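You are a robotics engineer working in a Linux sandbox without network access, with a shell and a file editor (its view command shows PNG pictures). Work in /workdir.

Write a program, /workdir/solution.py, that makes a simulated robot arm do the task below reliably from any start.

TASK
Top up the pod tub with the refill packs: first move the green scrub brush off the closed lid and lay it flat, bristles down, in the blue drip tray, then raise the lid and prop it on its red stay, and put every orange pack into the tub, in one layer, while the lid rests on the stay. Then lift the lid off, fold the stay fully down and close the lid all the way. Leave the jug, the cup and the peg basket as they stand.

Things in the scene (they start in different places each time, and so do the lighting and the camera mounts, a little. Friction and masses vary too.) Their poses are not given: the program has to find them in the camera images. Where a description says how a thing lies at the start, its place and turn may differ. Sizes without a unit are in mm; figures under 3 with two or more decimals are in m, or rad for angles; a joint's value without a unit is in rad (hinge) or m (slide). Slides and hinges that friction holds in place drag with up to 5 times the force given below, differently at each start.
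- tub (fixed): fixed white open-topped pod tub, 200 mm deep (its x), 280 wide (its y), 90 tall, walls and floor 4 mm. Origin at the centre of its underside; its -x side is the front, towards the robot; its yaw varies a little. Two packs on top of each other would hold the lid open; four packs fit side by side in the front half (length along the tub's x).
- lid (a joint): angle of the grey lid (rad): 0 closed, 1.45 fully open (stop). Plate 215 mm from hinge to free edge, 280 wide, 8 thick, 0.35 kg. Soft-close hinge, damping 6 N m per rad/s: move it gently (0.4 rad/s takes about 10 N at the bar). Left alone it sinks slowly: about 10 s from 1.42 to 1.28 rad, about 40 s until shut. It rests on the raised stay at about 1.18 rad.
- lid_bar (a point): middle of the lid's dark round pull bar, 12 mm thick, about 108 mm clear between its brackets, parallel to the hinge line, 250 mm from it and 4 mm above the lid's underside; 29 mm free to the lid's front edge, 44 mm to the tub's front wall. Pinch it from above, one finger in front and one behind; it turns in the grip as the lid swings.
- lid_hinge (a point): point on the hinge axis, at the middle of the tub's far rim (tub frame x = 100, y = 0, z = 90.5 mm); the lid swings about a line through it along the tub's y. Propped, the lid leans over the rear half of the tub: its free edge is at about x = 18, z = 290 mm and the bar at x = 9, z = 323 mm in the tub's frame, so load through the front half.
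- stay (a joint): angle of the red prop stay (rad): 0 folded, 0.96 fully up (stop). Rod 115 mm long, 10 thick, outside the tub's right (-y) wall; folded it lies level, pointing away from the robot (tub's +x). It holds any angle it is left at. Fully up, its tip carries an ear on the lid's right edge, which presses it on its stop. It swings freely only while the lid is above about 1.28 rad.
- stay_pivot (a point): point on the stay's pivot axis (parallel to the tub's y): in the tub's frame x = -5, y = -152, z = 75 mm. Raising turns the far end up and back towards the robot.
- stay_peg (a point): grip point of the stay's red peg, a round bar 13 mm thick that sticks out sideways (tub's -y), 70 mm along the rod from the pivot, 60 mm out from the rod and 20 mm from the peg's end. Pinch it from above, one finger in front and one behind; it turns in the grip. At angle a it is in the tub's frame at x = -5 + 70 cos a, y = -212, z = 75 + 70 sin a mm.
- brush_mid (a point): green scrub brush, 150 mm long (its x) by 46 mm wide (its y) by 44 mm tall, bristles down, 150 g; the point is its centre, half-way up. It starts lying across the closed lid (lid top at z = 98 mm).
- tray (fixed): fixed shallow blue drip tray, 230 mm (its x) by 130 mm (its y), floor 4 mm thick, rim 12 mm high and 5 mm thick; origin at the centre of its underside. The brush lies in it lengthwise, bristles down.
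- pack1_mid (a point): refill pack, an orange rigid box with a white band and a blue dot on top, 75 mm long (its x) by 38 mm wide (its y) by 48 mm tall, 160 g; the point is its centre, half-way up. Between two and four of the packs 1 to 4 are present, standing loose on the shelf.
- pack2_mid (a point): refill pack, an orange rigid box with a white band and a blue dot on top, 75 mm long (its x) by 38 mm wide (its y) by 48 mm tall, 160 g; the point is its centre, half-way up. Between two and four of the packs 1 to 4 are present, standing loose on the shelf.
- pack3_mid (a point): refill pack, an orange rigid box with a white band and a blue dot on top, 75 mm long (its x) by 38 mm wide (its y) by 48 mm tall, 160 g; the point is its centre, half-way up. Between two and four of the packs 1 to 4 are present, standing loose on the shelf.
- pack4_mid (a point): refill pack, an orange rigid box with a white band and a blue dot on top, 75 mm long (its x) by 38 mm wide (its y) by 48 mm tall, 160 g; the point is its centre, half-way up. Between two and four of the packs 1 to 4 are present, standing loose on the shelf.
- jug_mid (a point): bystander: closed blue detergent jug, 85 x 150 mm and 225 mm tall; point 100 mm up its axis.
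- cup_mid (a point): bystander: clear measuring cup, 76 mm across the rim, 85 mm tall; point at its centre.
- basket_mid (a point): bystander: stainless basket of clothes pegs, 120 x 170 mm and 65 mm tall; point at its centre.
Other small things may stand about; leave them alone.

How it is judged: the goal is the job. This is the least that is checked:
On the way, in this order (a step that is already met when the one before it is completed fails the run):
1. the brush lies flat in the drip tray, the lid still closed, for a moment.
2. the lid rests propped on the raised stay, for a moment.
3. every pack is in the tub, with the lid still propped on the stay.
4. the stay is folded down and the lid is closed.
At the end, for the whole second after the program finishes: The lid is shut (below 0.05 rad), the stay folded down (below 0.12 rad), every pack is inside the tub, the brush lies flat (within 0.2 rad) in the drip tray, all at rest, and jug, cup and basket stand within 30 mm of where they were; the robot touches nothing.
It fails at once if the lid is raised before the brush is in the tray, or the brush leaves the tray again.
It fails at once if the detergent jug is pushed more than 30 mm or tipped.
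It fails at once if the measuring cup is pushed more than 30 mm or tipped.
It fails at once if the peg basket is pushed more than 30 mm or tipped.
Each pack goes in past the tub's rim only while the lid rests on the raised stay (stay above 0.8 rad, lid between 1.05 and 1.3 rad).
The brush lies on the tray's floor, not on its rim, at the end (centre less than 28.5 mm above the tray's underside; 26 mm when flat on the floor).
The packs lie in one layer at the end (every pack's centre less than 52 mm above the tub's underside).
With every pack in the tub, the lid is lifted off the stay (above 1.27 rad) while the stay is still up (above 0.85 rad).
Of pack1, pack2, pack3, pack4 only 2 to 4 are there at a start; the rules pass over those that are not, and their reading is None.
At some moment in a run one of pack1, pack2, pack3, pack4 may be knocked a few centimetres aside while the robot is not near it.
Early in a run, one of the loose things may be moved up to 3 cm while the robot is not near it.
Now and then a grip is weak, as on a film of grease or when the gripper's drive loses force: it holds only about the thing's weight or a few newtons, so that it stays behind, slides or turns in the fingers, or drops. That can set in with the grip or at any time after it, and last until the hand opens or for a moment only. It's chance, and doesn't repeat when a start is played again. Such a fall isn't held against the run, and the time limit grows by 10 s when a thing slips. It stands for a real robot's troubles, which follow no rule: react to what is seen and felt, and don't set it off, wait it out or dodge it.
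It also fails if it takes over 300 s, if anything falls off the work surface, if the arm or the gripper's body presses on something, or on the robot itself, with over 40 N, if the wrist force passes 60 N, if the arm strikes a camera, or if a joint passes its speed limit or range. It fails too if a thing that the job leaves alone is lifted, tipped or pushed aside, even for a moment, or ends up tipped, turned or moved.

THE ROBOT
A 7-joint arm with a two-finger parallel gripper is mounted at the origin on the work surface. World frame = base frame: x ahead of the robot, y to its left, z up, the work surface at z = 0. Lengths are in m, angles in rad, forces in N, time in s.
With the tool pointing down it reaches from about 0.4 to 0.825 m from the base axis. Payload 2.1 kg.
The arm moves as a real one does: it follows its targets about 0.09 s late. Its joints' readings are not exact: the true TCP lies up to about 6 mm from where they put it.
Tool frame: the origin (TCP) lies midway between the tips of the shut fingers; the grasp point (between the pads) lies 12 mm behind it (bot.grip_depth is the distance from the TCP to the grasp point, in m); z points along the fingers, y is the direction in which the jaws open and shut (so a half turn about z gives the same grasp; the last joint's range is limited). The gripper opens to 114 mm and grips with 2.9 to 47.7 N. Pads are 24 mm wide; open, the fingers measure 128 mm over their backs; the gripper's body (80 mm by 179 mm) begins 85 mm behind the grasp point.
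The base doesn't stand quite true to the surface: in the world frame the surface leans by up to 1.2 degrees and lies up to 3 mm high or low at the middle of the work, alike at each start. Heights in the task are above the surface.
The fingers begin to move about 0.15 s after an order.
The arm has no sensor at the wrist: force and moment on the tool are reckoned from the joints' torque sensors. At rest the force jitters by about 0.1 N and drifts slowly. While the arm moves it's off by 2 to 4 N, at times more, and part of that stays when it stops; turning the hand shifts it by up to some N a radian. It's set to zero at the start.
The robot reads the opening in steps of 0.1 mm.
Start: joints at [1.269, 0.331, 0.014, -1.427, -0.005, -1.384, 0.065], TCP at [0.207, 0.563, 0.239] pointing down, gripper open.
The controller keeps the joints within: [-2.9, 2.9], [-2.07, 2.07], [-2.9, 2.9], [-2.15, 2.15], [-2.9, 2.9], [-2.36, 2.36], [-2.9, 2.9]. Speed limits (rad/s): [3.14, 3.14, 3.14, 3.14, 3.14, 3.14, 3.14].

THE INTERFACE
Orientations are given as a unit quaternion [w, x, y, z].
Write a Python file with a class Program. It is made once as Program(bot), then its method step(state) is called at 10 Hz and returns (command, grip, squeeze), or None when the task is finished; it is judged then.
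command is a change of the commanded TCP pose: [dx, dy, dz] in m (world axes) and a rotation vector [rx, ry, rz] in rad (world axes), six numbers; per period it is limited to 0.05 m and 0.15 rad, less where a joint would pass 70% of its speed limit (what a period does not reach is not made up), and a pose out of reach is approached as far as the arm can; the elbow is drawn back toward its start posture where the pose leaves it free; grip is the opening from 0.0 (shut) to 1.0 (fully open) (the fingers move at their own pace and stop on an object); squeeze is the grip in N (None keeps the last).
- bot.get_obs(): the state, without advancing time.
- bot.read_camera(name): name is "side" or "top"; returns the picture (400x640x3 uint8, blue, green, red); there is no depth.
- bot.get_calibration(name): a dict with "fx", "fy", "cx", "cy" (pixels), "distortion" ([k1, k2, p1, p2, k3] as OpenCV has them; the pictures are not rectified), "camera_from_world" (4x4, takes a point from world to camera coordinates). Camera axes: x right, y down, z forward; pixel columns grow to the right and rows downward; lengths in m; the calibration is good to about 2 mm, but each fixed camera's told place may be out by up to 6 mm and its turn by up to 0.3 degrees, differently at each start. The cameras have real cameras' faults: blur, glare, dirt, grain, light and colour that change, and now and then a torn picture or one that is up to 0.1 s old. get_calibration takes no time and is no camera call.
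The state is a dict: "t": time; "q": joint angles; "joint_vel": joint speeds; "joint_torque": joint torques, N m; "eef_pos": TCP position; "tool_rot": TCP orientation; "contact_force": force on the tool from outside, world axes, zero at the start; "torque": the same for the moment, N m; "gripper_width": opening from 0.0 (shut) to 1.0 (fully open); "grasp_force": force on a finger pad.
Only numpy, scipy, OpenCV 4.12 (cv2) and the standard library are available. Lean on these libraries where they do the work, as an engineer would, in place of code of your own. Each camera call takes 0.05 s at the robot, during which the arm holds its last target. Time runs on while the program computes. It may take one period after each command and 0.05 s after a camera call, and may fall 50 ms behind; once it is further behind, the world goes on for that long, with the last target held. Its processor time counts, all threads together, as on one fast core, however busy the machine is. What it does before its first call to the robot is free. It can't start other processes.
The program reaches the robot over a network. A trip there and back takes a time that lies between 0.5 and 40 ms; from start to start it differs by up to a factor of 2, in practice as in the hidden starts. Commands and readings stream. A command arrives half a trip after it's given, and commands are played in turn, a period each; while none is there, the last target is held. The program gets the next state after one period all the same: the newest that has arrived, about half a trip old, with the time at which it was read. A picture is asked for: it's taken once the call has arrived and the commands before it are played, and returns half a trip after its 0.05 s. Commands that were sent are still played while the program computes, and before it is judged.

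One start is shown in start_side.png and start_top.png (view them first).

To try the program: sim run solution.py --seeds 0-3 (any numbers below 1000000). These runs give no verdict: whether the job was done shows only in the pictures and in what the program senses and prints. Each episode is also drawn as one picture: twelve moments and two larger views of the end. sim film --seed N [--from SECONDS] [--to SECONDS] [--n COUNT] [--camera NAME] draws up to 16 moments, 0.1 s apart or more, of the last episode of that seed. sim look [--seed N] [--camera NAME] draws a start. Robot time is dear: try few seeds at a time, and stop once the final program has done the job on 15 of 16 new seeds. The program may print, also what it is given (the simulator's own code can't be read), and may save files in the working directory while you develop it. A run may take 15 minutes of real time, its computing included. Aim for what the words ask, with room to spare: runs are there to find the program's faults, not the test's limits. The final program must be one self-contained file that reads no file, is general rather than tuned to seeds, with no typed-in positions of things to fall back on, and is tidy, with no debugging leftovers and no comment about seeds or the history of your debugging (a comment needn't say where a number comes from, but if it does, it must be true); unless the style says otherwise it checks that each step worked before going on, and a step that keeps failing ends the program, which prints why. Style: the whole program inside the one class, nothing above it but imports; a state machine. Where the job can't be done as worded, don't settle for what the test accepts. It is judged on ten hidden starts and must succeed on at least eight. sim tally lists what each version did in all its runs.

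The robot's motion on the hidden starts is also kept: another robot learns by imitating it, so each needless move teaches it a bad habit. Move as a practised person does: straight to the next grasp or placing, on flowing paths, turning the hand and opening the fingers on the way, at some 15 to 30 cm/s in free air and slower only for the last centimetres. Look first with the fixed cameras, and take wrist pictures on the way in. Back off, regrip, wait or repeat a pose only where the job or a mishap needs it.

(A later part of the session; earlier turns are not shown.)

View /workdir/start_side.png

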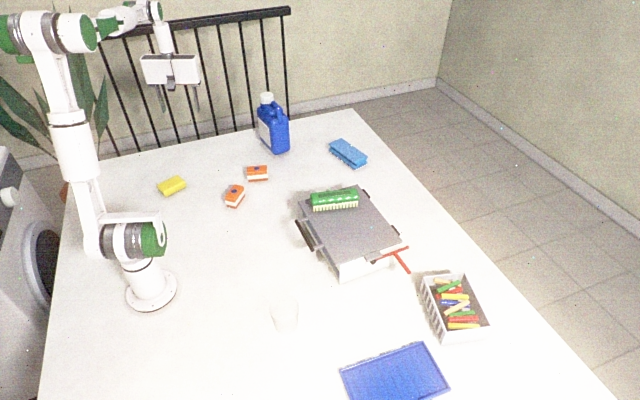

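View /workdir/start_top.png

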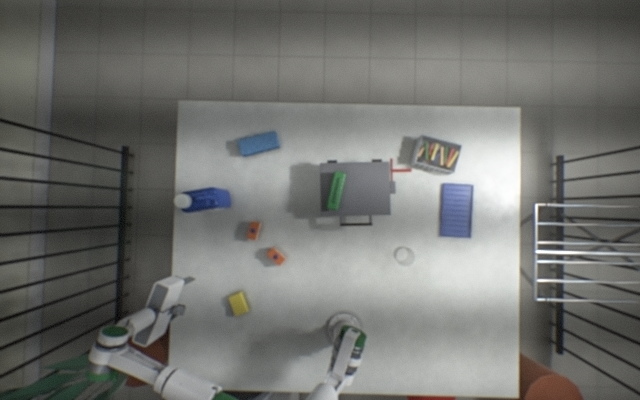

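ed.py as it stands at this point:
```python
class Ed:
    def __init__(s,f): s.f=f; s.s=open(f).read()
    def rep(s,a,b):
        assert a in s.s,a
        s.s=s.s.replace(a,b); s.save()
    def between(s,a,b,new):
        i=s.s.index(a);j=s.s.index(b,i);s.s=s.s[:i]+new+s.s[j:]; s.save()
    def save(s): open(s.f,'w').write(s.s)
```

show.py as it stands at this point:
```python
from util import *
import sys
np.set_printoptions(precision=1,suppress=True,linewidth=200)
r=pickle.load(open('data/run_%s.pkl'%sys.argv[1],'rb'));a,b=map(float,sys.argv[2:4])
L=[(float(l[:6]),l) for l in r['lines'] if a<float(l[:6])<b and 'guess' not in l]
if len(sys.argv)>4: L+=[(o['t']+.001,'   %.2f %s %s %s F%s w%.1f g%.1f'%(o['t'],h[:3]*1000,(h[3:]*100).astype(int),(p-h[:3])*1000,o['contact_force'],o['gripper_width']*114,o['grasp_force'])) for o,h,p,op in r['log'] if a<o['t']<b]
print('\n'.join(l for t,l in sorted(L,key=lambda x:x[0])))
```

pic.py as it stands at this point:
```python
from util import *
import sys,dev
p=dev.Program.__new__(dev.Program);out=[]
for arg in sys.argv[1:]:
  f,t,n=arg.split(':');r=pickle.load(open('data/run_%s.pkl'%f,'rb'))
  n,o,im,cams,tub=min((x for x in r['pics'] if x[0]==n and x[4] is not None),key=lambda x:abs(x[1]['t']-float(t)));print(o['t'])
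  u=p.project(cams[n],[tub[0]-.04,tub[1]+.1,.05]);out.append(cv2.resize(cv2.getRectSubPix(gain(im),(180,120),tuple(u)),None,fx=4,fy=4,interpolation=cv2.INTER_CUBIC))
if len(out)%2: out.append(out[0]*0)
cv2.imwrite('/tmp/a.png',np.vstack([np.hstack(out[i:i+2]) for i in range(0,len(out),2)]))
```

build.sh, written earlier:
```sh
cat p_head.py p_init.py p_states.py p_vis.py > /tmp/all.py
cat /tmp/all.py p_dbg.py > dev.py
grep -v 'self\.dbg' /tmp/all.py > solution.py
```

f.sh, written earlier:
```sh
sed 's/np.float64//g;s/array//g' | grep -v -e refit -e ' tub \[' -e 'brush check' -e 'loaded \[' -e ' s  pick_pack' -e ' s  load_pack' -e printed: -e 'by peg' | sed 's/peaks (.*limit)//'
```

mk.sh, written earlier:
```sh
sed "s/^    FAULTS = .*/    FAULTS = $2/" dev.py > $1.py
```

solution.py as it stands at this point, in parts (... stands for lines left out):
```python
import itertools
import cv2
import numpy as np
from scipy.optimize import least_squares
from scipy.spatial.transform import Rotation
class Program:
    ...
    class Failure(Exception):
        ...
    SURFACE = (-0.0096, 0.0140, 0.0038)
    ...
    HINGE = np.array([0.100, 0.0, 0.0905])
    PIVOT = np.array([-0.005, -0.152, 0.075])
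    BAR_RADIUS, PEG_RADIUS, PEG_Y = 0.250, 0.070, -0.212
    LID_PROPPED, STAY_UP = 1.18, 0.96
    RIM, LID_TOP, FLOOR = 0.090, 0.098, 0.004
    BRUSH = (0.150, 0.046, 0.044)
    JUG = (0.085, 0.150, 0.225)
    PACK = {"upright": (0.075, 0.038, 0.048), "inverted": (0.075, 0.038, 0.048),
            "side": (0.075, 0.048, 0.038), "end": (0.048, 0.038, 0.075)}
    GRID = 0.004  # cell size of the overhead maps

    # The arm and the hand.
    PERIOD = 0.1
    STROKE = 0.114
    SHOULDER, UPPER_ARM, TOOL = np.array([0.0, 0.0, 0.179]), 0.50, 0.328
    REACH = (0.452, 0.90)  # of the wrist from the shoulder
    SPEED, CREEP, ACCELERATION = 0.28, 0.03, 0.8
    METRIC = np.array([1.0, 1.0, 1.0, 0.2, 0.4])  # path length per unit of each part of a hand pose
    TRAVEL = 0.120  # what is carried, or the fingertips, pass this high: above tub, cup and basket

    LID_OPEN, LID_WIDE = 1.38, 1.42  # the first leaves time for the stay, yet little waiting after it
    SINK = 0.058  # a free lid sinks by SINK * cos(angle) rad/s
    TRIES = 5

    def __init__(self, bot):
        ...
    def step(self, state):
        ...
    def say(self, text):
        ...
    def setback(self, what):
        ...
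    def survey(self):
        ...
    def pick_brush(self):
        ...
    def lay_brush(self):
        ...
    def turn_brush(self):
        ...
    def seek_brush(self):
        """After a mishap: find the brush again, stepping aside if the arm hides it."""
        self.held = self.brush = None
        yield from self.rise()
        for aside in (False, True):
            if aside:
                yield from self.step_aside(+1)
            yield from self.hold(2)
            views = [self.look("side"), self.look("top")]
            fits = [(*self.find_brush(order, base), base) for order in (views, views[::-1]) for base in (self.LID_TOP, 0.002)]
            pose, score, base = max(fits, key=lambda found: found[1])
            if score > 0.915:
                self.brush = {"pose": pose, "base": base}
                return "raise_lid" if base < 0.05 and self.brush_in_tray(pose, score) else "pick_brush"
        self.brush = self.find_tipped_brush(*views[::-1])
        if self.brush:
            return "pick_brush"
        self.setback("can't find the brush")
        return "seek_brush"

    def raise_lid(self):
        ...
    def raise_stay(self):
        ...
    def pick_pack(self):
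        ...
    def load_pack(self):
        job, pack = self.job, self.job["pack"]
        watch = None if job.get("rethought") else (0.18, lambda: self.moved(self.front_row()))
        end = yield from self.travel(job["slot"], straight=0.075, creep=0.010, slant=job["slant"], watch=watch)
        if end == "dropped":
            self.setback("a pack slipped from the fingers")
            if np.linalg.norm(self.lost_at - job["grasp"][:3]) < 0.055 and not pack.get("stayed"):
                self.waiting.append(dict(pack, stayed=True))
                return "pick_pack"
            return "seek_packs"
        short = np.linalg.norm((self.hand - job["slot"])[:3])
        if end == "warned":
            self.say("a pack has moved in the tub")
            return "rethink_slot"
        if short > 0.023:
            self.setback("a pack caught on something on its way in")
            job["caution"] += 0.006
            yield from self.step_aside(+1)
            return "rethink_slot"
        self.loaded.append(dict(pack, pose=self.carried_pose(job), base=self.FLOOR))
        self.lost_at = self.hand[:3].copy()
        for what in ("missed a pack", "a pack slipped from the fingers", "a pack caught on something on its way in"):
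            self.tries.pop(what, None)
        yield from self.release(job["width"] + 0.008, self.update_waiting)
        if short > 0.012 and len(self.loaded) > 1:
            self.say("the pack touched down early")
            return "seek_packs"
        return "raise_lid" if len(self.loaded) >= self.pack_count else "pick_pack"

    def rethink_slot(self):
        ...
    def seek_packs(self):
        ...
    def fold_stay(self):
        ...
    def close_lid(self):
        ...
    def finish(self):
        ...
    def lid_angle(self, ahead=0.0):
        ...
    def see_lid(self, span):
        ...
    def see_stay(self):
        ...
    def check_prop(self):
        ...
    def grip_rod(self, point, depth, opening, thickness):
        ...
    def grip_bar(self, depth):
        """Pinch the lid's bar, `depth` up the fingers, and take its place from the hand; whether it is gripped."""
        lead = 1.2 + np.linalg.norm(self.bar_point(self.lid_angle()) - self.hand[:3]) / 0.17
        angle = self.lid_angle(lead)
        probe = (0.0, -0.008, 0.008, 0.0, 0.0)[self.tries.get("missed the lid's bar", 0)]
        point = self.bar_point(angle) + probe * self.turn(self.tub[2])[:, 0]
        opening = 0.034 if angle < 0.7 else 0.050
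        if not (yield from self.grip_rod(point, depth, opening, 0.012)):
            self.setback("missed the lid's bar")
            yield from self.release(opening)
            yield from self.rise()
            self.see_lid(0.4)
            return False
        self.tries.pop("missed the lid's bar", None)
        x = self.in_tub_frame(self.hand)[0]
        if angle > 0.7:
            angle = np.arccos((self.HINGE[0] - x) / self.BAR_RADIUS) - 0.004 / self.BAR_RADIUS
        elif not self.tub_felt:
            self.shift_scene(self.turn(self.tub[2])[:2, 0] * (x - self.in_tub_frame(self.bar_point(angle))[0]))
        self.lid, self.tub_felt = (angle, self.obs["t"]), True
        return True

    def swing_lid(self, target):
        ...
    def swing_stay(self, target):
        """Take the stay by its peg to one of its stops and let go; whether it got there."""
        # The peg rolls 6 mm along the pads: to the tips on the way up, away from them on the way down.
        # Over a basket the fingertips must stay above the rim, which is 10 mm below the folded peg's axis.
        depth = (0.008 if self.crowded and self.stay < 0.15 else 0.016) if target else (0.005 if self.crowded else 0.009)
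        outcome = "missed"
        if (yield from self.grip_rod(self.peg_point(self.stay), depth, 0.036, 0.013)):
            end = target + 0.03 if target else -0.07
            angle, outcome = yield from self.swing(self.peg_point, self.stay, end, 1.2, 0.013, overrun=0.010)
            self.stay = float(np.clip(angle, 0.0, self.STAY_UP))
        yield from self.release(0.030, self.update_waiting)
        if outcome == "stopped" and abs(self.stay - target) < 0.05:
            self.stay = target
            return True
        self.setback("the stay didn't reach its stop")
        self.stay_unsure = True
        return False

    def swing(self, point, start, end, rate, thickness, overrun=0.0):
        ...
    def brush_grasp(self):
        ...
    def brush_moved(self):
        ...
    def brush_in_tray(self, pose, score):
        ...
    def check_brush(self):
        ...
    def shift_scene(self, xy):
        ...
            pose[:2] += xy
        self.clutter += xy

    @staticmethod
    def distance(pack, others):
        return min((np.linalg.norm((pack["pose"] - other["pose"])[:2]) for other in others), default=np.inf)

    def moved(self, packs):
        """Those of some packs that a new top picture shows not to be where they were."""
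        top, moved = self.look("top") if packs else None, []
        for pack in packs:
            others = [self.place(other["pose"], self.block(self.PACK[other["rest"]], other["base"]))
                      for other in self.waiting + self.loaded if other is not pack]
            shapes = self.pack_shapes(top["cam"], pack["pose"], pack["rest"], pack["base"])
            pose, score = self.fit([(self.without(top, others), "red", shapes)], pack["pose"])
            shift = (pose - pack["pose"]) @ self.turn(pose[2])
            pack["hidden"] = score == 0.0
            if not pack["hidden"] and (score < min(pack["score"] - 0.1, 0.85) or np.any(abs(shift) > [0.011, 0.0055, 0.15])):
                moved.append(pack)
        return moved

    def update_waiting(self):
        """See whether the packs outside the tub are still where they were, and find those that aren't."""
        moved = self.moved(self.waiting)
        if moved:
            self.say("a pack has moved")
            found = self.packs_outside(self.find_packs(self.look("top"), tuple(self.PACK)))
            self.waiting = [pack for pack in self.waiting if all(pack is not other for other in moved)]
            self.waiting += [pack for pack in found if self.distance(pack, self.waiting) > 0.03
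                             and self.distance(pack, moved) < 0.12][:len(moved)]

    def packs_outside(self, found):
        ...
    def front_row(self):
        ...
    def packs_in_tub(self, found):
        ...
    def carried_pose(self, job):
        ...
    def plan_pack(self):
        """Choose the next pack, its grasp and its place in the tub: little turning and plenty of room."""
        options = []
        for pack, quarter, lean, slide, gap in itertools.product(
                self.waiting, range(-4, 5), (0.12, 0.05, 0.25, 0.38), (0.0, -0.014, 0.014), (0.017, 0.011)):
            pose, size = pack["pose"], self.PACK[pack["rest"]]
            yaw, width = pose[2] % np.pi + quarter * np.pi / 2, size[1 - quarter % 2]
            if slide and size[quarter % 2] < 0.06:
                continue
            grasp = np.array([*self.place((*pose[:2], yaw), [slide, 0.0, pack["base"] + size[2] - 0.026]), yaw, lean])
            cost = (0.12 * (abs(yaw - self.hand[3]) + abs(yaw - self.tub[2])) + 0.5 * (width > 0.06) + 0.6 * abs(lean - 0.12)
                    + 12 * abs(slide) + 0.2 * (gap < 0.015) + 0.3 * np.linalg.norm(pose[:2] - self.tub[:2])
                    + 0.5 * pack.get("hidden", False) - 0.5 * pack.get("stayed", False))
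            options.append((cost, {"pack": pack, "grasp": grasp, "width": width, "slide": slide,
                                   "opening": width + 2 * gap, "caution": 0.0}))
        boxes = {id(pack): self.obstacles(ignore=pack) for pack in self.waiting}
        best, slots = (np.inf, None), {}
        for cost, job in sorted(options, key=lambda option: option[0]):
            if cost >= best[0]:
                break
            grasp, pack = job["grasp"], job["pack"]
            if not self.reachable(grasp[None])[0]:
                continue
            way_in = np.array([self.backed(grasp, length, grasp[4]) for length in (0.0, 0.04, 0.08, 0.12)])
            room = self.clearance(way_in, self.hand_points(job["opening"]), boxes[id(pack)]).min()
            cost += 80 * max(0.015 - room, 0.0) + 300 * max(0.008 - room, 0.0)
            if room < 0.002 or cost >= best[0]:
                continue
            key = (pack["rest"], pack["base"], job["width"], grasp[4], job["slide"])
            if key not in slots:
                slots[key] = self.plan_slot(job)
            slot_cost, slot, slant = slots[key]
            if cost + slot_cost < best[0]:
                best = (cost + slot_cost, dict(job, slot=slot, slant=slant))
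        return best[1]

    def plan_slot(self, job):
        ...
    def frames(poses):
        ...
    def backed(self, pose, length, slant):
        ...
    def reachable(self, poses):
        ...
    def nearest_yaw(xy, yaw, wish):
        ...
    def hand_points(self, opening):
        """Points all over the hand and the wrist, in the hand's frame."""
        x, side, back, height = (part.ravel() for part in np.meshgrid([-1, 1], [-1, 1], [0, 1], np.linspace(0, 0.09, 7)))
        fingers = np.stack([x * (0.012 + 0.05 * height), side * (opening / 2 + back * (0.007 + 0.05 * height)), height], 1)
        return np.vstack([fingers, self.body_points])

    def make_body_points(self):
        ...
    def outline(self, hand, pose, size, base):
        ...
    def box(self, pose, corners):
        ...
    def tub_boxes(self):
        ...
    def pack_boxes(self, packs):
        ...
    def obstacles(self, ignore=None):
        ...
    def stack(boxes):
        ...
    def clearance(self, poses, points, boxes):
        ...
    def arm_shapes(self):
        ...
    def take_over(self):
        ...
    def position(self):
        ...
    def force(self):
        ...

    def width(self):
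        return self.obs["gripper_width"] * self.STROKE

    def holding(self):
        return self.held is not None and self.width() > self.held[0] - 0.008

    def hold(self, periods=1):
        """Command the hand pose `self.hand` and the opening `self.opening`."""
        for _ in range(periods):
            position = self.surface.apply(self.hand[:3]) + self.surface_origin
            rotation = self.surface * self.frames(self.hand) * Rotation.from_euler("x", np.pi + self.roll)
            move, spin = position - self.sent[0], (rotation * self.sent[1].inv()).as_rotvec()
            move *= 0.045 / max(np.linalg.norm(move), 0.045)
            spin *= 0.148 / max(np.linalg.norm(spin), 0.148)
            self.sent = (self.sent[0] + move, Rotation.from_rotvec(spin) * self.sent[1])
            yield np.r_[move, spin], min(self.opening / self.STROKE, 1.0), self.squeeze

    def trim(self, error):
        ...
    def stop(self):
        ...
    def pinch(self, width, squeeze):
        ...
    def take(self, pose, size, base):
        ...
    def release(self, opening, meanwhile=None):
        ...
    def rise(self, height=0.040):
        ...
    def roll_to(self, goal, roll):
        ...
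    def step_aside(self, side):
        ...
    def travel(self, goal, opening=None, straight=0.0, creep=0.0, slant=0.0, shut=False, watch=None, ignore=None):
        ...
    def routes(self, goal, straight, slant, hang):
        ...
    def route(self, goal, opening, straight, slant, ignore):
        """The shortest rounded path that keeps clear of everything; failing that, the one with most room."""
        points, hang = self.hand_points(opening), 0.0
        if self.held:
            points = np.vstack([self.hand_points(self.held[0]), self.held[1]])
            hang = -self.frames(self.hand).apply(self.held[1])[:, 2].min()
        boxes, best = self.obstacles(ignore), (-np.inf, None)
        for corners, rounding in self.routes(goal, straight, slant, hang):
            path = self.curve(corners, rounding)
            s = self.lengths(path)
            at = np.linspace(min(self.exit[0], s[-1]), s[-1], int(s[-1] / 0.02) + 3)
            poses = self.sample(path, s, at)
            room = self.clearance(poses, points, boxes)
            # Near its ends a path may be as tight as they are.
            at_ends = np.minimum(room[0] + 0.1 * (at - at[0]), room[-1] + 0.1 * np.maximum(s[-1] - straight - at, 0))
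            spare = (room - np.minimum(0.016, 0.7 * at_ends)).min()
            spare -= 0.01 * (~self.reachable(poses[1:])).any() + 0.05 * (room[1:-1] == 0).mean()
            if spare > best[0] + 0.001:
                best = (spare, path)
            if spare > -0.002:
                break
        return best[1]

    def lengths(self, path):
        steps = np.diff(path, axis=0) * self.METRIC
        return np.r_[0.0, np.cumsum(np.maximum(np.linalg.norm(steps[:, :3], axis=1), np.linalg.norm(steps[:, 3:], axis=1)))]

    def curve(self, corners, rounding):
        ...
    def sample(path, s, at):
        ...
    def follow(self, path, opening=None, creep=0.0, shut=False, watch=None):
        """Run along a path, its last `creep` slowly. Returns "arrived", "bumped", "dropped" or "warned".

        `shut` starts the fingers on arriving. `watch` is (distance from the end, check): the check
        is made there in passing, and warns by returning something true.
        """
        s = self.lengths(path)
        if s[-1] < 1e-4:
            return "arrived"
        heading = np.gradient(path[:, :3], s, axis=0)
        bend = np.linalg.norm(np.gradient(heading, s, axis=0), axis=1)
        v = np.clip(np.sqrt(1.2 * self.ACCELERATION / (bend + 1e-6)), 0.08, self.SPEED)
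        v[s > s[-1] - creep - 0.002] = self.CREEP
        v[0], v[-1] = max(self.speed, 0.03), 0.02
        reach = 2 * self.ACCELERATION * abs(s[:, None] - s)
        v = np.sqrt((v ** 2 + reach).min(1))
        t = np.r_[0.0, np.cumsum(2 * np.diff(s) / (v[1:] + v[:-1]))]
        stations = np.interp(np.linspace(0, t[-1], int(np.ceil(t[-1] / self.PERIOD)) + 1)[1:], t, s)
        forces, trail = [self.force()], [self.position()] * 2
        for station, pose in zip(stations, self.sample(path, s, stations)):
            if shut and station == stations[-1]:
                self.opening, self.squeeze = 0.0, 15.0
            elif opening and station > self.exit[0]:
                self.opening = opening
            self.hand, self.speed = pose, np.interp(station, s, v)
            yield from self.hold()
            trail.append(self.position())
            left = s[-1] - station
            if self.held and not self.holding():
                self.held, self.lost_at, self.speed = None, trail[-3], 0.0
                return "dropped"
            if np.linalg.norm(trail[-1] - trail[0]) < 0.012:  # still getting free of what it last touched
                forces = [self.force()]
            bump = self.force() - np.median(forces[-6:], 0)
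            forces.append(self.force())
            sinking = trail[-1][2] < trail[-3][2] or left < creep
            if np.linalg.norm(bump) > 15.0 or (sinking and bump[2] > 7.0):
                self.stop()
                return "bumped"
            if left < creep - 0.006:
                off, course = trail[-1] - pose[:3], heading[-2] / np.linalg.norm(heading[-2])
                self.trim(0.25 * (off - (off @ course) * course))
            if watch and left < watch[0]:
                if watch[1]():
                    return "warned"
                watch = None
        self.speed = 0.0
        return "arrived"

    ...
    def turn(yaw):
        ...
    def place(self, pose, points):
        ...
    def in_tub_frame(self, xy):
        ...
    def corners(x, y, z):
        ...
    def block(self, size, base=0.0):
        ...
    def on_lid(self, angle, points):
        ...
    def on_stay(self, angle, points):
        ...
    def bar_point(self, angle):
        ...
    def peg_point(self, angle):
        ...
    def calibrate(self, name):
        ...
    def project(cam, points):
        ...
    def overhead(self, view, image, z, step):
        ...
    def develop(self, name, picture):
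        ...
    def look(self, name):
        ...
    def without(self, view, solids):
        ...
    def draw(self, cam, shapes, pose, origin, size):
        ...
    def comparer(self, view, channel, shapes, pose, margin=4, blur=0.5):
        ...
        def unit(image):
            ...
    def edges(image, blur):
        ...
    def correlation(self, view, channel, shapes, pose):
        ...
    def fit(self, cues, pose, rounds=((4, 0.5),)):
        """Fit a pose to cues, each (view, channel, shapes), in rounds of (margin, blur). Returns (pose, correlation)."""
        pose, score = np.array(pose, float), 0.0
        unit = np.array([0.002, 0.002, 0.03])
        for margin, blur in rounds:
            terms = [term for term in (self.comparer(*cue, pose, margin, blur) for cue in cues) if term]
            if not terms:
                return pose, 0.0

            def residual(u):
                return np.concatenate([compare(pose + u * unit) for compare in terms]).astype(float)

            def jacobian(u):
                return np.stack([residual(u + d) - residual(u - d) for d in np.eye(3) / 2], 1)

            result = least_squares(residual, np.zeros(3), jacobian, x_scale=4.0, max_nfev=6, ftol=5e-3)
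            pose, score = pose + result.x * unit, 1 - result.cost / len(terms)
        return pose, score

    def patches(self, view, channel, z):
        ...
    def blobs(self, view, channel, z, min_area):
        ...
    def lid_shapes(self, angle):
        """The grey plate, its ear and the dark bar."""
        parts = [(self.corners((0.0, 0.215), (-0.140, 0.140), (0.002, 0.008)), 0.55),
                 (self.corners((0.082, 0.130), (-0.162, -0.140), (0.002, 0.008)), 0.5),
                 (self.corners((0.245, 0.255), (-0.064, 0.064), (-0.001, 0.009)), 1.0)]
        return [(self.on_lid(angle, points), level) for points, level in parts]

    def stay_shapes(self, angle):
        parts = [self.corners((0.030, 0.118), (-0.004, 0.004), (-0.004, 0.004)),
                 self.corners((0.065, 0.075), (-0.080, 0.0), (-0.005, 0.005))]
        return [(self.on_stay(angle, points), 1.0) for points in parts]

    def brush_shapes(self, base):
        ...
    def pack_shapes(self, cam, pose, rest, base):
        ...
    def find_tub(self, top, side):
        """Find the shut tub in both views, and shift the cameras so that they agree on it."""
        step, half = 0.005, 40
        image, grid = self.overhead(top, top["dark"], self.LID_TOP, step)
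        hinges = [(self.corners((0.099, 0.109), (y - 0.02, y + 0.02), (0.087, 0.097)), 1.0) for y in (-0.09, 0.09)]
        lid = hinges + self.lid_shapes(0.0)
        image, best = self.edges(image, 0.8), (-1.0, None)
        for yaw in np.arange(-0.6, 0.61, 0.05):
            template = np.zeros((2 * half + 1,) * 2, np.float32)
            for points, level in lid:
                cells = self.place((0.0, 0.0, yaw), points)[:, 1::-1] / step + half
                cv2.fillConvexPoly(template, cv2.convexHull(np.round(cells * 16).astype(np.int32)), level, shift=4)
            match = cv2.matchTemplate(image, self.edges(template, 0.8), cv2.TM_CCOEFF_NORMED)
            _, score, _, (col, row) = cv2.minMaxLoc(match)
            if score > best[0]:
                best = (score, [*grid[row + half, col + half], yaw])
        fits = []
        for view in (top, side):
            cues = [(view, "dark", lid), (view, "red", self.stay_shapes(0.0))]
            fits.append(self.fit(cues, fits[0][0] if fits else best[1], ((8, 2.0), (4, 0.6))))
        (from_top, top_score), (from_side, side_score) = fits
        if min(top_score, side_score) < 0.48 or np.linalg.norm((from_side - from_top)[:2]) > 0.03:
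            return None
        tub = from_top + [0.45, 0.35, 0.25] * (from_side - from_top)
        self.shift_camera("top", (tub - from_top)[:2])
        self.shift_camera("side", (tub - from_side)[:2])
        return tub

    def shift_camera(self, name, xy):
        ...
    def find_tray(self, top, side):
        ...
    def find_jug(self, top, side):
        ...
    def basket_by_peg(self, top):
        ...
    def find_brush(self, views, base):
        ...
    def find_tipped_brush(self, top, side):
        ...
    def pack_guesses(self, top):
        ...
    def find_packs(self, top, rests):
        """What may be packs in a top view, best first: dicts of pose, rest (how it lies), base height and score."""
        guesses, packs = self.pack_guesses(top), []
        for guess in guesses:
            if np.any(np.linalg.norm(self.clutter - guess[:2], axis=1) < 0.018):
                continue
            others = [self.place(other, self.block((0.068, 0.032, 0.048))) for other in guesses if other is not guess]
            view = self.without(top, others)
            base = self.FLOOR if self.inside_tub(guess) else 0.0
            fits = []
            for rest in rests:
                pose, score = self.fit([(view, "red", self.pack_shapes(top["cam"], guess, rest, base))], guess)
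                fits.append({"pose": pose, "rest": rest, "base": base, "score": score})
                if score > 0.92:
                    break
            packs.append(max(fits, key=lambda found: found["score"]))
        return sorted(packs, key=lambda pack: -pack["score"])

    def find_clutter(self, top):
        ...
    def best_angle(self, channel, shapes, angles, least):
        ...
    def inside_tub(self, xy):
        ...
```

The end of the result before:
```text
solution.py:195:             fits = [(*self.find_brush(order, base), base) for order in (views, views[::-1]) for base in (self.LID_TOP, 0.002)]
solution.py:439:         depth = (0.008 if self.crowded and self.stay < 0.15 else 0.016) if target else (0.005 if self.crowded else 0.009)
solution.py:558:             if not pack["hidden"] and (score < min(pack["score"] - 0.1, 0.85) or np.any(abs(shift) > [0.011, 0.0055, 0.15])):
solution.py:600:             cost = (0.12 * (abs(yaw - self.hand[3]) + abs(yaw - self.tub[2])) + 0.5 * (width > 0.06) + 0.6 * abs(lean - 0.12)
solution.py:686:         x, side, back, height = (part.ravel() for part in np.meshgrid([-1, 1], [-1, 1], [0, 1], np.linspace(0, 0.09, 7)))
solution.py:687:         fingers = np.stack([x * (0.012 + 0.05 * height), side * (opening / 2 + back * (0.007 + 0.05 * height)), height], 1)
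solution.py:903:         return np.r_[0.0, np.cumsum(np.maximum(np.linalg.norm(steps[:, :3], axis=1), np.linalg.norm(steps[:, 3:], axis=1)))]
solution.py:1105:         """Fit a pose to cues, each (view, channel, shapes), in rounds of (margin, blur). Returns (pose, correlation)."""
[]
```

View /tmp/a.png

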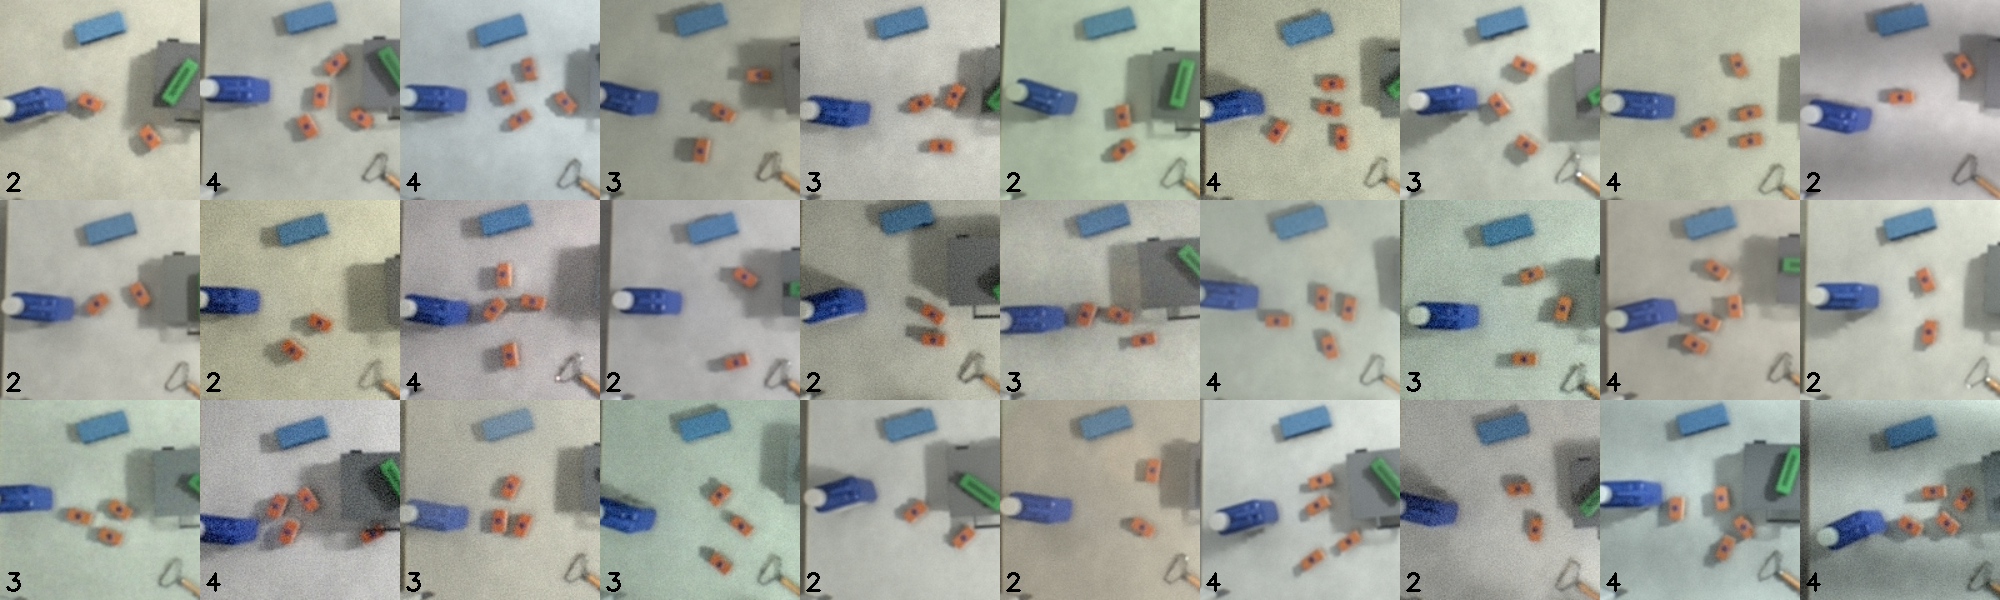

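```bash
cd /workdir; python3 - <<'E'
from ed import Ed
e=Ed('p_vis.py')
e.rep('''        guesses, packs = self.pack_guesses(top), []
''','''        guesses, packs = self.pack_guesses(top), []
        top = self.without(top, self.lid_solids())
''')
e.rep("    def stay_shapes(",'''    def lid_solids(self):
        return [self.place(self.tub, points) for points, _ in self.lid_shapes(self.lid_angle())]

    def stay_shapes(''')
e.rep('''"""Fit a pose to cues, each (view, channel, shapes), in rounds of (margin, blur). Returns (pose, correlation)."""''','''"""(pose, correlation) of the best fit to cues, each (view, channel, shapes), in rounds of (margin, blur)."""''')
e=Ed('p_states.py')
e.rep("self.without(top, others), \"red\"","self.without(top, others + self.lid_solids()), \"red\"")
e.rep(" for order in (views, views[::-1]) for base","\n                    for order in (views, views[::-1]) for base")
e.rep('''        depth = (0.008 if self.crowded and self.stay < 0.15 else 0.016) if target else (0.005 if self.crowded else 0.009)
''','''        if target:
            depth = 0.008 if self.crowded and self.stay < 0.15 else 0.016
        else:
            depth = 0.005 if self.crowded else 0.009
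''')
e.rep('''            if not pack["hidden"] and (score < min(pack["score"] - 0.1, 0.85) or np.any(abs(shift) > [0.011, 0.0055, 0.15])):
''','''            in_place = score > min(pack["score"] - 0.1, 0.85) and np.all(abs(shift) < [0.011, 0.0055, 0.15])
            if not (in_place or pack["hidden"]):
''')
e.rep(''' + 0.5 * (width > 0.06) + 0.6 * abs(lean - 0.12)
                    + 12 * abs(slide) + 0.2 * (gap < 0.015) + 0.3''',''' + 0.6 * abs(lean - 0.12)
                    + 0.5 * (width > 0.06) + 12 * abs(slide) + 0.2 * (gap < 0.015)
                    + 0.3''')
e.between("        x, side, back, height =","        return np.vstack([fingers",'''        x, side, back, height = np.array(list(itertools.product((-1, 1), (-1, 1), (0, 1), np.linspace(0, 0.09, 7)))).T
        taper = 0.05 * height
        fingers = np.stack([x * (0.012 + taper), side * (opening / 2 + back * (0.007 + taper)), height], 1)
''')
e.rep("        return np.r_[0.0, np.cumsum(np.maximum(np.linalg.norm(steps[:, :3], axis=1), np.linalg.norm(steps[:, 3:], axis=1)))]","        moves, turns = np.linalg.norm(steps[:, :3], axis=1), np.linalg.norm(steps[:, 3:], axis=1)\n        return np.r_[0.0, np.cumsum(np.maximum(moves, turns))]")
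E
sh build.sh; awk 'length>120' solution.py
sh mk.sh fa "[('raise_stay','g>10',5),('load_pack','len(s.loaded)>1 and r[1]<.12 and p[2]>.1',4,.15),('fold_stay','g>10',7),('close_lid','g>30 and p[2]<.25',6,.3)]"
(sim run fa.py --seeds 121; sim run dev.py --seeds 106) | sh f.sh | grep -v -e 'see lid 1.2' -e tipped
```

```text
seed 121: ran (108.79 s, 1.16 s of it while the program computed)
  : {'wrist_N': 21.15, 'joint_speed': 0.65}
      0.7 s  4 packs to load
      0.7 s  pick_brush
      4.9 s  lay_brush
      8.6 s  raise_lid
           bar felt 0.0000 0.0033
           sideways 0.0008
     16.5 s  raise_stay
           peg felt [-0.003  0.   ] lid 1.3320
    INJECT 20.0833 ('raise_stay', 'g>10', 5)
           stay slipped 0.4207
     21.2 s  the stay didn't reach its stop
     21.2 s  raise_lid
           bar felt 1.2691 0.0043
           see stay 0.0502 expected 0.4207
     25.4 s  raise_stay
           peg felt [-0.002  0.   ] lid 1.3819
           stay stopped 0.9631
           see stay 0.9213 expected 0.9600
           see lid 1.3249 expected 1.3090
    INJECT 57.85 ('load_pack', 'len(s.loaded)>1 and r[1]<.12 and p[2]>.1', 4, 0.15)
     58.0 s  a pack has moved in the tub
     58.0 s  rethink_slot
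     59.1 s  a pack slipped from the fingers
     59.1 s  seek_packs
     61.1 s  3 in the tub, 1 outside
     66.8 s  a pack has moved in the tub
     66.8 s  rethink_slot
           bump [-5.957  1.107 15.327] [0.559 0.166 0.06 ] 0.0170
     68.3 s  a pack caught on something on its way in
     70.1 s  rethink_slot
     73.5 s  raise_lid
           bar felt 1.1800 -0.0006
     78.1 s  fold_stay
           peg felt [-0.004  0.   ] lid 1.3873
    INJECT 81.175 ('fold_stay', 'g>10', 7)
           stay arrived -0.0700
     83.3 s  the stay didn't reach its stop
     83.3 s  raise_lid
           bar felt 1.3202 0.0040
           see stay 0.1504 expected 0.0000
     87.9 s  fold_stay
           peg felt [-0.003  0.   ] lid 1.3852
           stay stopped -0.0114
     92.1 s  close_lid
           bar felt 1.3354 0.0034
           see stay 0.0065 expected 0.0000
    INJECT 97.4333 ('close_lid', 'g>30 and p[2]<.25', 6, 0.3)
     97.8 s  the lid's bar slipped
           see lid 0.6642 expected 0.6004
     98.2 s  close_lid
    100.0 s  missed the lid's bar
           see lid 0.4315 expected 0.5463
    100.7 s  close_lid
    103.8 s  missed the lid's bar
           see lid 0.2016 expected 0.2214
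    104.5 s  close_lid
           bar felt 0.1118 -0.0005
           see stay 0.0054 expected 0.0065
    107.0 s  finish
           see lid 0.0011 expected 0.0000
    107.4 s  done
    data/run_21480266.pkl
seed 121 drawn, picture: /workdir/pics/film_58_121.png
1 run
seed 106: ran (73.21 s, 0.63 s of it while the program computed)
  : {'wrist_N': 21.28, 'joint_speed': 0.69}
      0.7 s  4 packs to load
      0.7 s  pick_brush
      5.0 s  lay_brush
      7.9 s  raise_lid
           bar felt 0.0000 -0.0020
           sideways -0.0026
     15.0 s  raise_stay
           peg felt [-0.  0.] lid 1.3361
           stay stopped 0.9625
           see stay 0.9587 expected 0.9600
     50.3 s  a pack has moved in the tub
     50.3 s  rethink_slot
     55.1 s  raise_lid
           bar felt 1.1800 0.0000
     59.6 s  fold_stay
           peg felt [-0.001  0.   ] lid 1.3884
           stay stopped -0.0944
     64.4 s  close_lid
           bar felt 1.3270 0.0033
           see stay 0.0098 expected 0.0000
     71.4 s  finish
           see lid -0.0048 expected 0.0000
     71.8 s  done
    data/run_21592432.pkl
seed 106 drawn, picture: /workdir/pics/film_59_106.png
1 run
```

```bash
cd /workdir; python3 show.py 21480266 50 74 | grep -v -e swing -e centre -e '  plan'| cut -c1-130; python3 show.py 21480266 97.7 104.6 | cut -c1-130; python3 show.py 21592432 35 52 | grep -v '  plan'| cut -c1-130; python3 pic.py 21480266:57.9:top 21480266:61:top 21480266:66.8:top 21480266:70.4:top 21592432:50.3:top 21480266:87.9:side; python3 -c "
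import pickle,numpy as np
for f in (21480266,21592432):
  r=pickle.load(open('data/run_%d.pkl'%f,'rb'));print([(round(o['t'],1),int(abs(o['joint_vel']).argmax())) for o,*_ in r['log'] if abs(o['joint_vel']).max()>1.8])"
```

View /tmp/a.png

```text
 51.17   refit [ 0.    -0.     0.021] 0.9579 0.9686
 51.17   refit [ 0.    -0.     0.006] 0.9565 0.9593
 51.35 ## pick_pack
 51.35   route 0.0044 0.6940 top 0.1200
 55.75 ## load_pack
 55.75   route 0.0040 0.7060 top 0.1420
 57.95   refit [-0.001  0.006  0.002] 0.9008 0.9701
 57.95   refit [-0.004 -0.003 -0.043] 0.9308 0.9429
 57.95 ## a pack has moved in the tub
 57.95 ## rethink_slot
 58.23   cand [0.447 0.422 2.763] [0.95]
 58.23   cand [0.56  0.018 0.022] [0.91, 0.89, 0.51, 0.78]
 58.23   cand [0.567 0.069 0.337] [0.84, 0.86, 0.5, 0.79]
 58.23   cand [ 0.649 -0.109  1.665] [0.64, 0.78, 0.35, 0.48]
 58.23 ## load_pack
 58.23   route 0.0035 0.1630 top 0.1420
 59.08 ## a pack slipped from the fingers
 59.08 ## seek_packs
 59.08   route 0.0233 0.3960 top 0.2000
 61.08   cand [0.447 0.422 2.764] [0.97]
 61.08   cand [0.56  0.02  0.049] [0.87, 0.85, 0.43, 0.73]
 61.08   cand [ 0.564  0.073 -0.089] [0.94]
 61.08   cand [0.603 0.133 1.569] [0.6, 0.69, 0.44, 0.88]
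 61.08 ## 3 in the tub, 1 outside
 61.08 ## pick_pack
 61.08   route 0.0339 0.7070 top 0.2000
 65.44 ## load_pack
 65.44   route 0.0021 0.4710 top 0.1420
 66.84   refit [-0.     0.    -0.016] 0.9547 0.9445
 66.84   refit [ 0.  0. -0.] 0.8483 0.8833
 66.84   refit [-0.009 -0.015 -0.023] 0.3897 0.8696
 66.84 ## a pack has moved in the tub
 66.84 ## rethink_slot
 67.12   cand [ 0.564  0.073 -0.077] [0.95]
 67.12   cand [ 0.549 -0.015  0.089] [0.95]
 67.12   cand [0.604 0.133 1.567] [0.59, 0.72, 0.33, 0.89]
 67.12   cand [0.551 0.033 1.813] [0.55, 0.58, 0.17, 0.6]
 67.12 ## load_pack
 67.12   route 0.0022 0.1630 top 0.1420
 68.26 bump [-5.957  1.107 15.327] [0.559 0.166 0.06 ] 0.0170
 68.26 ## a pack caught on something on its way in
 68.26   route 0.0188 0.3870 top 0.2000
 70.06 ## rethink_slot
 70.26   cand [ 0.564  0.073 -0.102] [0.96]
 70.26   cand [ 0.55  -0.015  0.101] [0.95]
 70.26   cand [0.608 0.135 1.54 ] [0.69, 0.75, 0.46, 0.9]
 70.26   cand [0.543 0.064 1.91 ] [0.22, 0.55, 0.4, 0.42]
 70.26 ## load_pack
 70.26   route 0.0023 0.5260 top 0.2000
 73.47 ## raise_lid
 73.47   route -0.0001 0.4950 top 0.3510
 97.83 ## the lid's bar slipped
 98.23    scores 0 0.3460
 98.23 see lid 0.6642 expected 0.6004
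 98.23 ## close_lid
 98.23   route 0.0000 0.0800 top 0.2710
 99.71    centre 1.7000 21.0000 0.0000 [-0.104  0.   ]
 99.81    centre 1.5000 10.5000 0.0000 [-0.104  0.   ]
 99.91    centre 1.8000 -2.6000 0.0000 [-0.104  0.   ]
100.01    centre 1.8000 -10.8000 0.0000 [-0.104  0.   ]
100.01 ## missed the lid's bar
100.71    scores 0 0.3907
100.71 see lid 0.4315 expected 0.5463
100.71 ## close_lid
100.71   route -0.0061 0.3440 top 0.3750
103.54    centre 0.4000 21.0000 0.0000 [-0.142 -0.   ]
103.64    centre -0.0000 10.5000 0.0000 [-0.142 -0.   ]
103.74    centre -0.5000 -2.6000 0.0000 [-0.142 -0.   ]
103.84    centre -0.8000 -10.8000 0.0000 [-0.142 -0.   ]
103.84 ## missed the lid's bar
104.54    scores 0 0.3833
104.54 see lid 0.2016 expected 0.2214
104.54 ## close_lid
104.54   route 0.0008 0.0970 top 0.2070
 36.14   refit [ 0.001 -0.003 -0.023] 0.9622 0.9538
 37.52   refit [-0. -0.  0.] 0.9569 0.9611
 37.52   refit [ 0.    -0.    -0.015] 0.9552 0.9532
 37.70 ## pick_pack
 37.70   route 0.0126 0.5200 top 0.1200
 41.40 ## load_pack
 41.40   route 0.0040 0.5010 top 0.1420
 42.90   refit [ 0.001 -0.003 -0.023] 0.9267 0.9538
 42.90   refit [ 0.002 -0.002 -0.002] 0.9496 0.9571
 44.28   refit [ 0.    -0.001 -0.029] 0.9557 0.9532
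 44.47 ## pick_pack
 44.47   route 0.0113 0.6190 top 0.1200
 48.37 ## load_pack
 48.37   route 0.0045 0.6570 top 0.1420
 50.27   refit [ 0.001 -0.003 -0.001] 0.9652 0.9538
 50.27   refit [0.018 0.006 0.245] 0.4541 0.9571
 50.27   refit [0. 0. 0.] 0.0000 0.9611
 50.27 ## a pack has moved in the tub
 50.27 ## rethink_slot
 50.54   cand [ 0.542 -0.109 -0.006] [0.97]
 50.54   cand [ 0.618 -0.212  1.996] [0.59, 0.69, 0.18, 0.45]
 50.54   route 0.0140 0.2720 top 0.2000
58.0333
61.1583
66.925
70.3417
50.3417
87.0583
[(46.0, 6), (46.1, 6), (46.2, 6), (46.3, 6), (46.4, 6), (49.5, 6), (49.6, 6), (49.7, 6)]
[(38.6, 6), (38.7, 6), (38.8, 6), (42.7, 6), (42.8, 6), (42.9, 6)]
```

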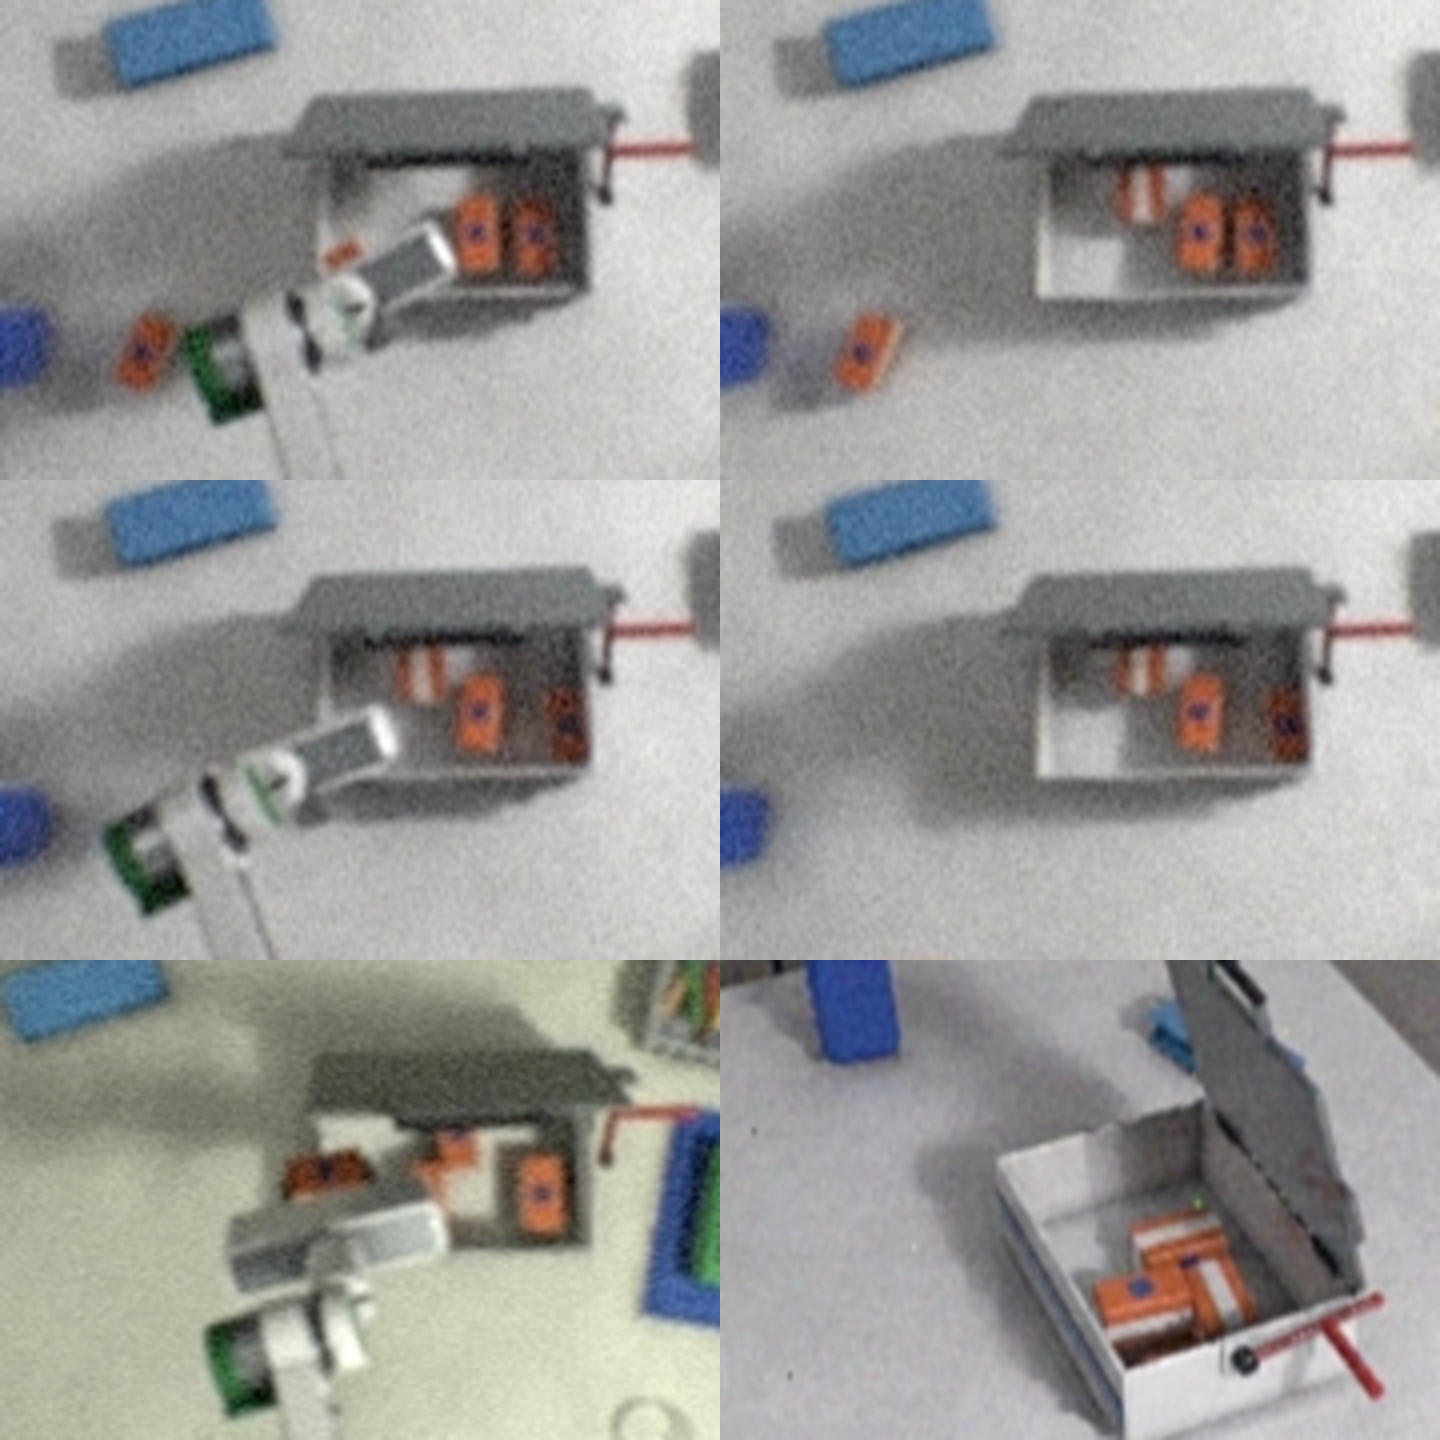

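```bash
cd /workdir; python3 - <<'E'
from ed import Ed
e=Ed('p_vis.py')
e.between("            for rest in rests:","                fits.append(",'''            for rest, spin in [(rest, 0.0) for rest in rests] + [(rest, np.pi / 2) for rest in rests[2:]]:
                start = guess + [0.0, 0.0, spin]
                pose, score = self.fit([(view, "red", self.pack_shapes(top["cam"], start, rest, base))], start)
''')
e.rep("            packs.append(max(fits, key=lambda found: found[\"score\"]))",'''            # Partly hidden, one on its side looks like one on its end; the larger is the safer guess.
            packs.append(max(fits, key=lambda found: found["score"] - 0.03 * (found["rest"] == "end")))''')
e.rep("[(rest, np.pi / 2) for rest in rests[2:]]","[(rest, np.pi / 2) for rest in rests if rest in tipped]")
e.rep("        guesses, packs = self.pack_guesses(top), []\n",'        guesses, packs, tipped = self.pack_guesses(top), [], ("side", "end")\n')
e.rep("            for rest, spin in [(rest, 0.0) for rest in rests] + [(rest, np.pi / 2) for rest in rests if rest in tipped]:","            for rest, spin in [(r, 0.0) for r in rests] + [(r, np.pi / 2) for r in rests if r in tipped]:")
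e=Ed('p_states.py')
e.rep("[0.011, 0.0055, 0.15]","[0.012, tolerance, 0.15]");e.rep("def moved(self, packs):","def moved(self, packs, tolerance):")
e.rep("self.moved(self.front_row())","self.moved(self.front_row(), 0.009)");e.rep("self.moved(self.waiting)","self.moved(self.waiting, 0.004)")
e.rep('''        opening = 0.034 if angle < 0.7 else 0.050
''','''        opening = 0.034 if angle < 0.7 else 0.050
        if 0.03 < angle < 1.0:  # sinking after a slip, its height is less sure
            depth = 0.022
''')
e.rep('''        points, hang = self.hand_points(opening), 0.0
        if self.held:''','''        if not self.held and np.linalg.norm((goal - self.hand)[:2]) < 0.05 and goal[2] < self.hand[2]:
            return self.curve(*self.routes(goal, straight, slant, 0.0)[0])
        points, hang = self.hand_points(opening), 0.0
        if self.held:''')
e.between("    def trim(","    def stop(",'''    def trim(self, error, twist=0.0):
        """Allow for the controller's target lying a little off from the sum of the commands."""
        self.sent = (self.sent[0] + error, Rotation.from_euler("z", twist) * self.sent[1])

''')
e.rep("                self.trim(0.25 * (off - (off @ course) * course))",'''                twist = Rotation.from_quat(self.obs["tool_rot"], scalar_first=True) * self.orientation().inv()
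                self.trim(0.25 * (off - (off @ course) * course), 0.25 * twist.as_rotvec()[2])''')
e.between("            rotation = self.surface * self.frames","            move *=",'''            move, spin = position - self.sent[0], (self.orientation() * self.sent[1].inv()).as_rotvec()
''')
e.rep("    def hold(self",'''    def orientation(self):
        """The commanded tool orientation in the world."""
        return self.surface * self.frames(self.hand) * Rotation.from_euler("x", np.pi + self.roll)

    def hold(self''')
e=Ed('p_init.py');e.rep("1.0, 0.2, 0.4]","1.0, 0.235, 0.4]")
E
sh build.sh; awk 'length>120' solution.py; python3 -m pyflakes solution.py 2>&1 | head; cat > g.sh <<'E'
awk '/^seed.*ran/{printf "\n%s %s %s %s|",$1,$2,$4,$5;next} /peaks/{printf "%s %s|",$(NF-2),$NF;next} /drawn|printed/{next} / s  (pick_brush|lay_brush|raise_lid|raise_stay|pick_pack|load_pack|fold_stay|close_lid|finish)$/{next} {gsub(/  +/," ");printf "%s;",$0}'; echo
E
sim run solution.py --seeds 200-203 | sh g.sh
```

```text

seed 200: (70.73 s,|24.29, 0.67}| 0.8 s 4 packs to load; 20.9 s a pack has moved; 69.3 s done;
seed 201: (69.88 s,|19.83, 0.63}| 0.8 s 4 packs to load; 19.7 s a pack has moved; 68.5 s done;
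seed 202: (74.91 s,|20.91, 0.43}| 0.8 s 4 packs to load; 37.3 s a pack has moved in the tub; 37.3 s rethink_slot; 73.5 s done;
seed 203: (70.4 s,|20.16, 0.59}| 0.8 s 4 packs to load; 19.7 s a pack has moved; 42.9 s a pack has moved in the tub; 42.9 s rethink_slot; 69.0 s done;4 run;
```

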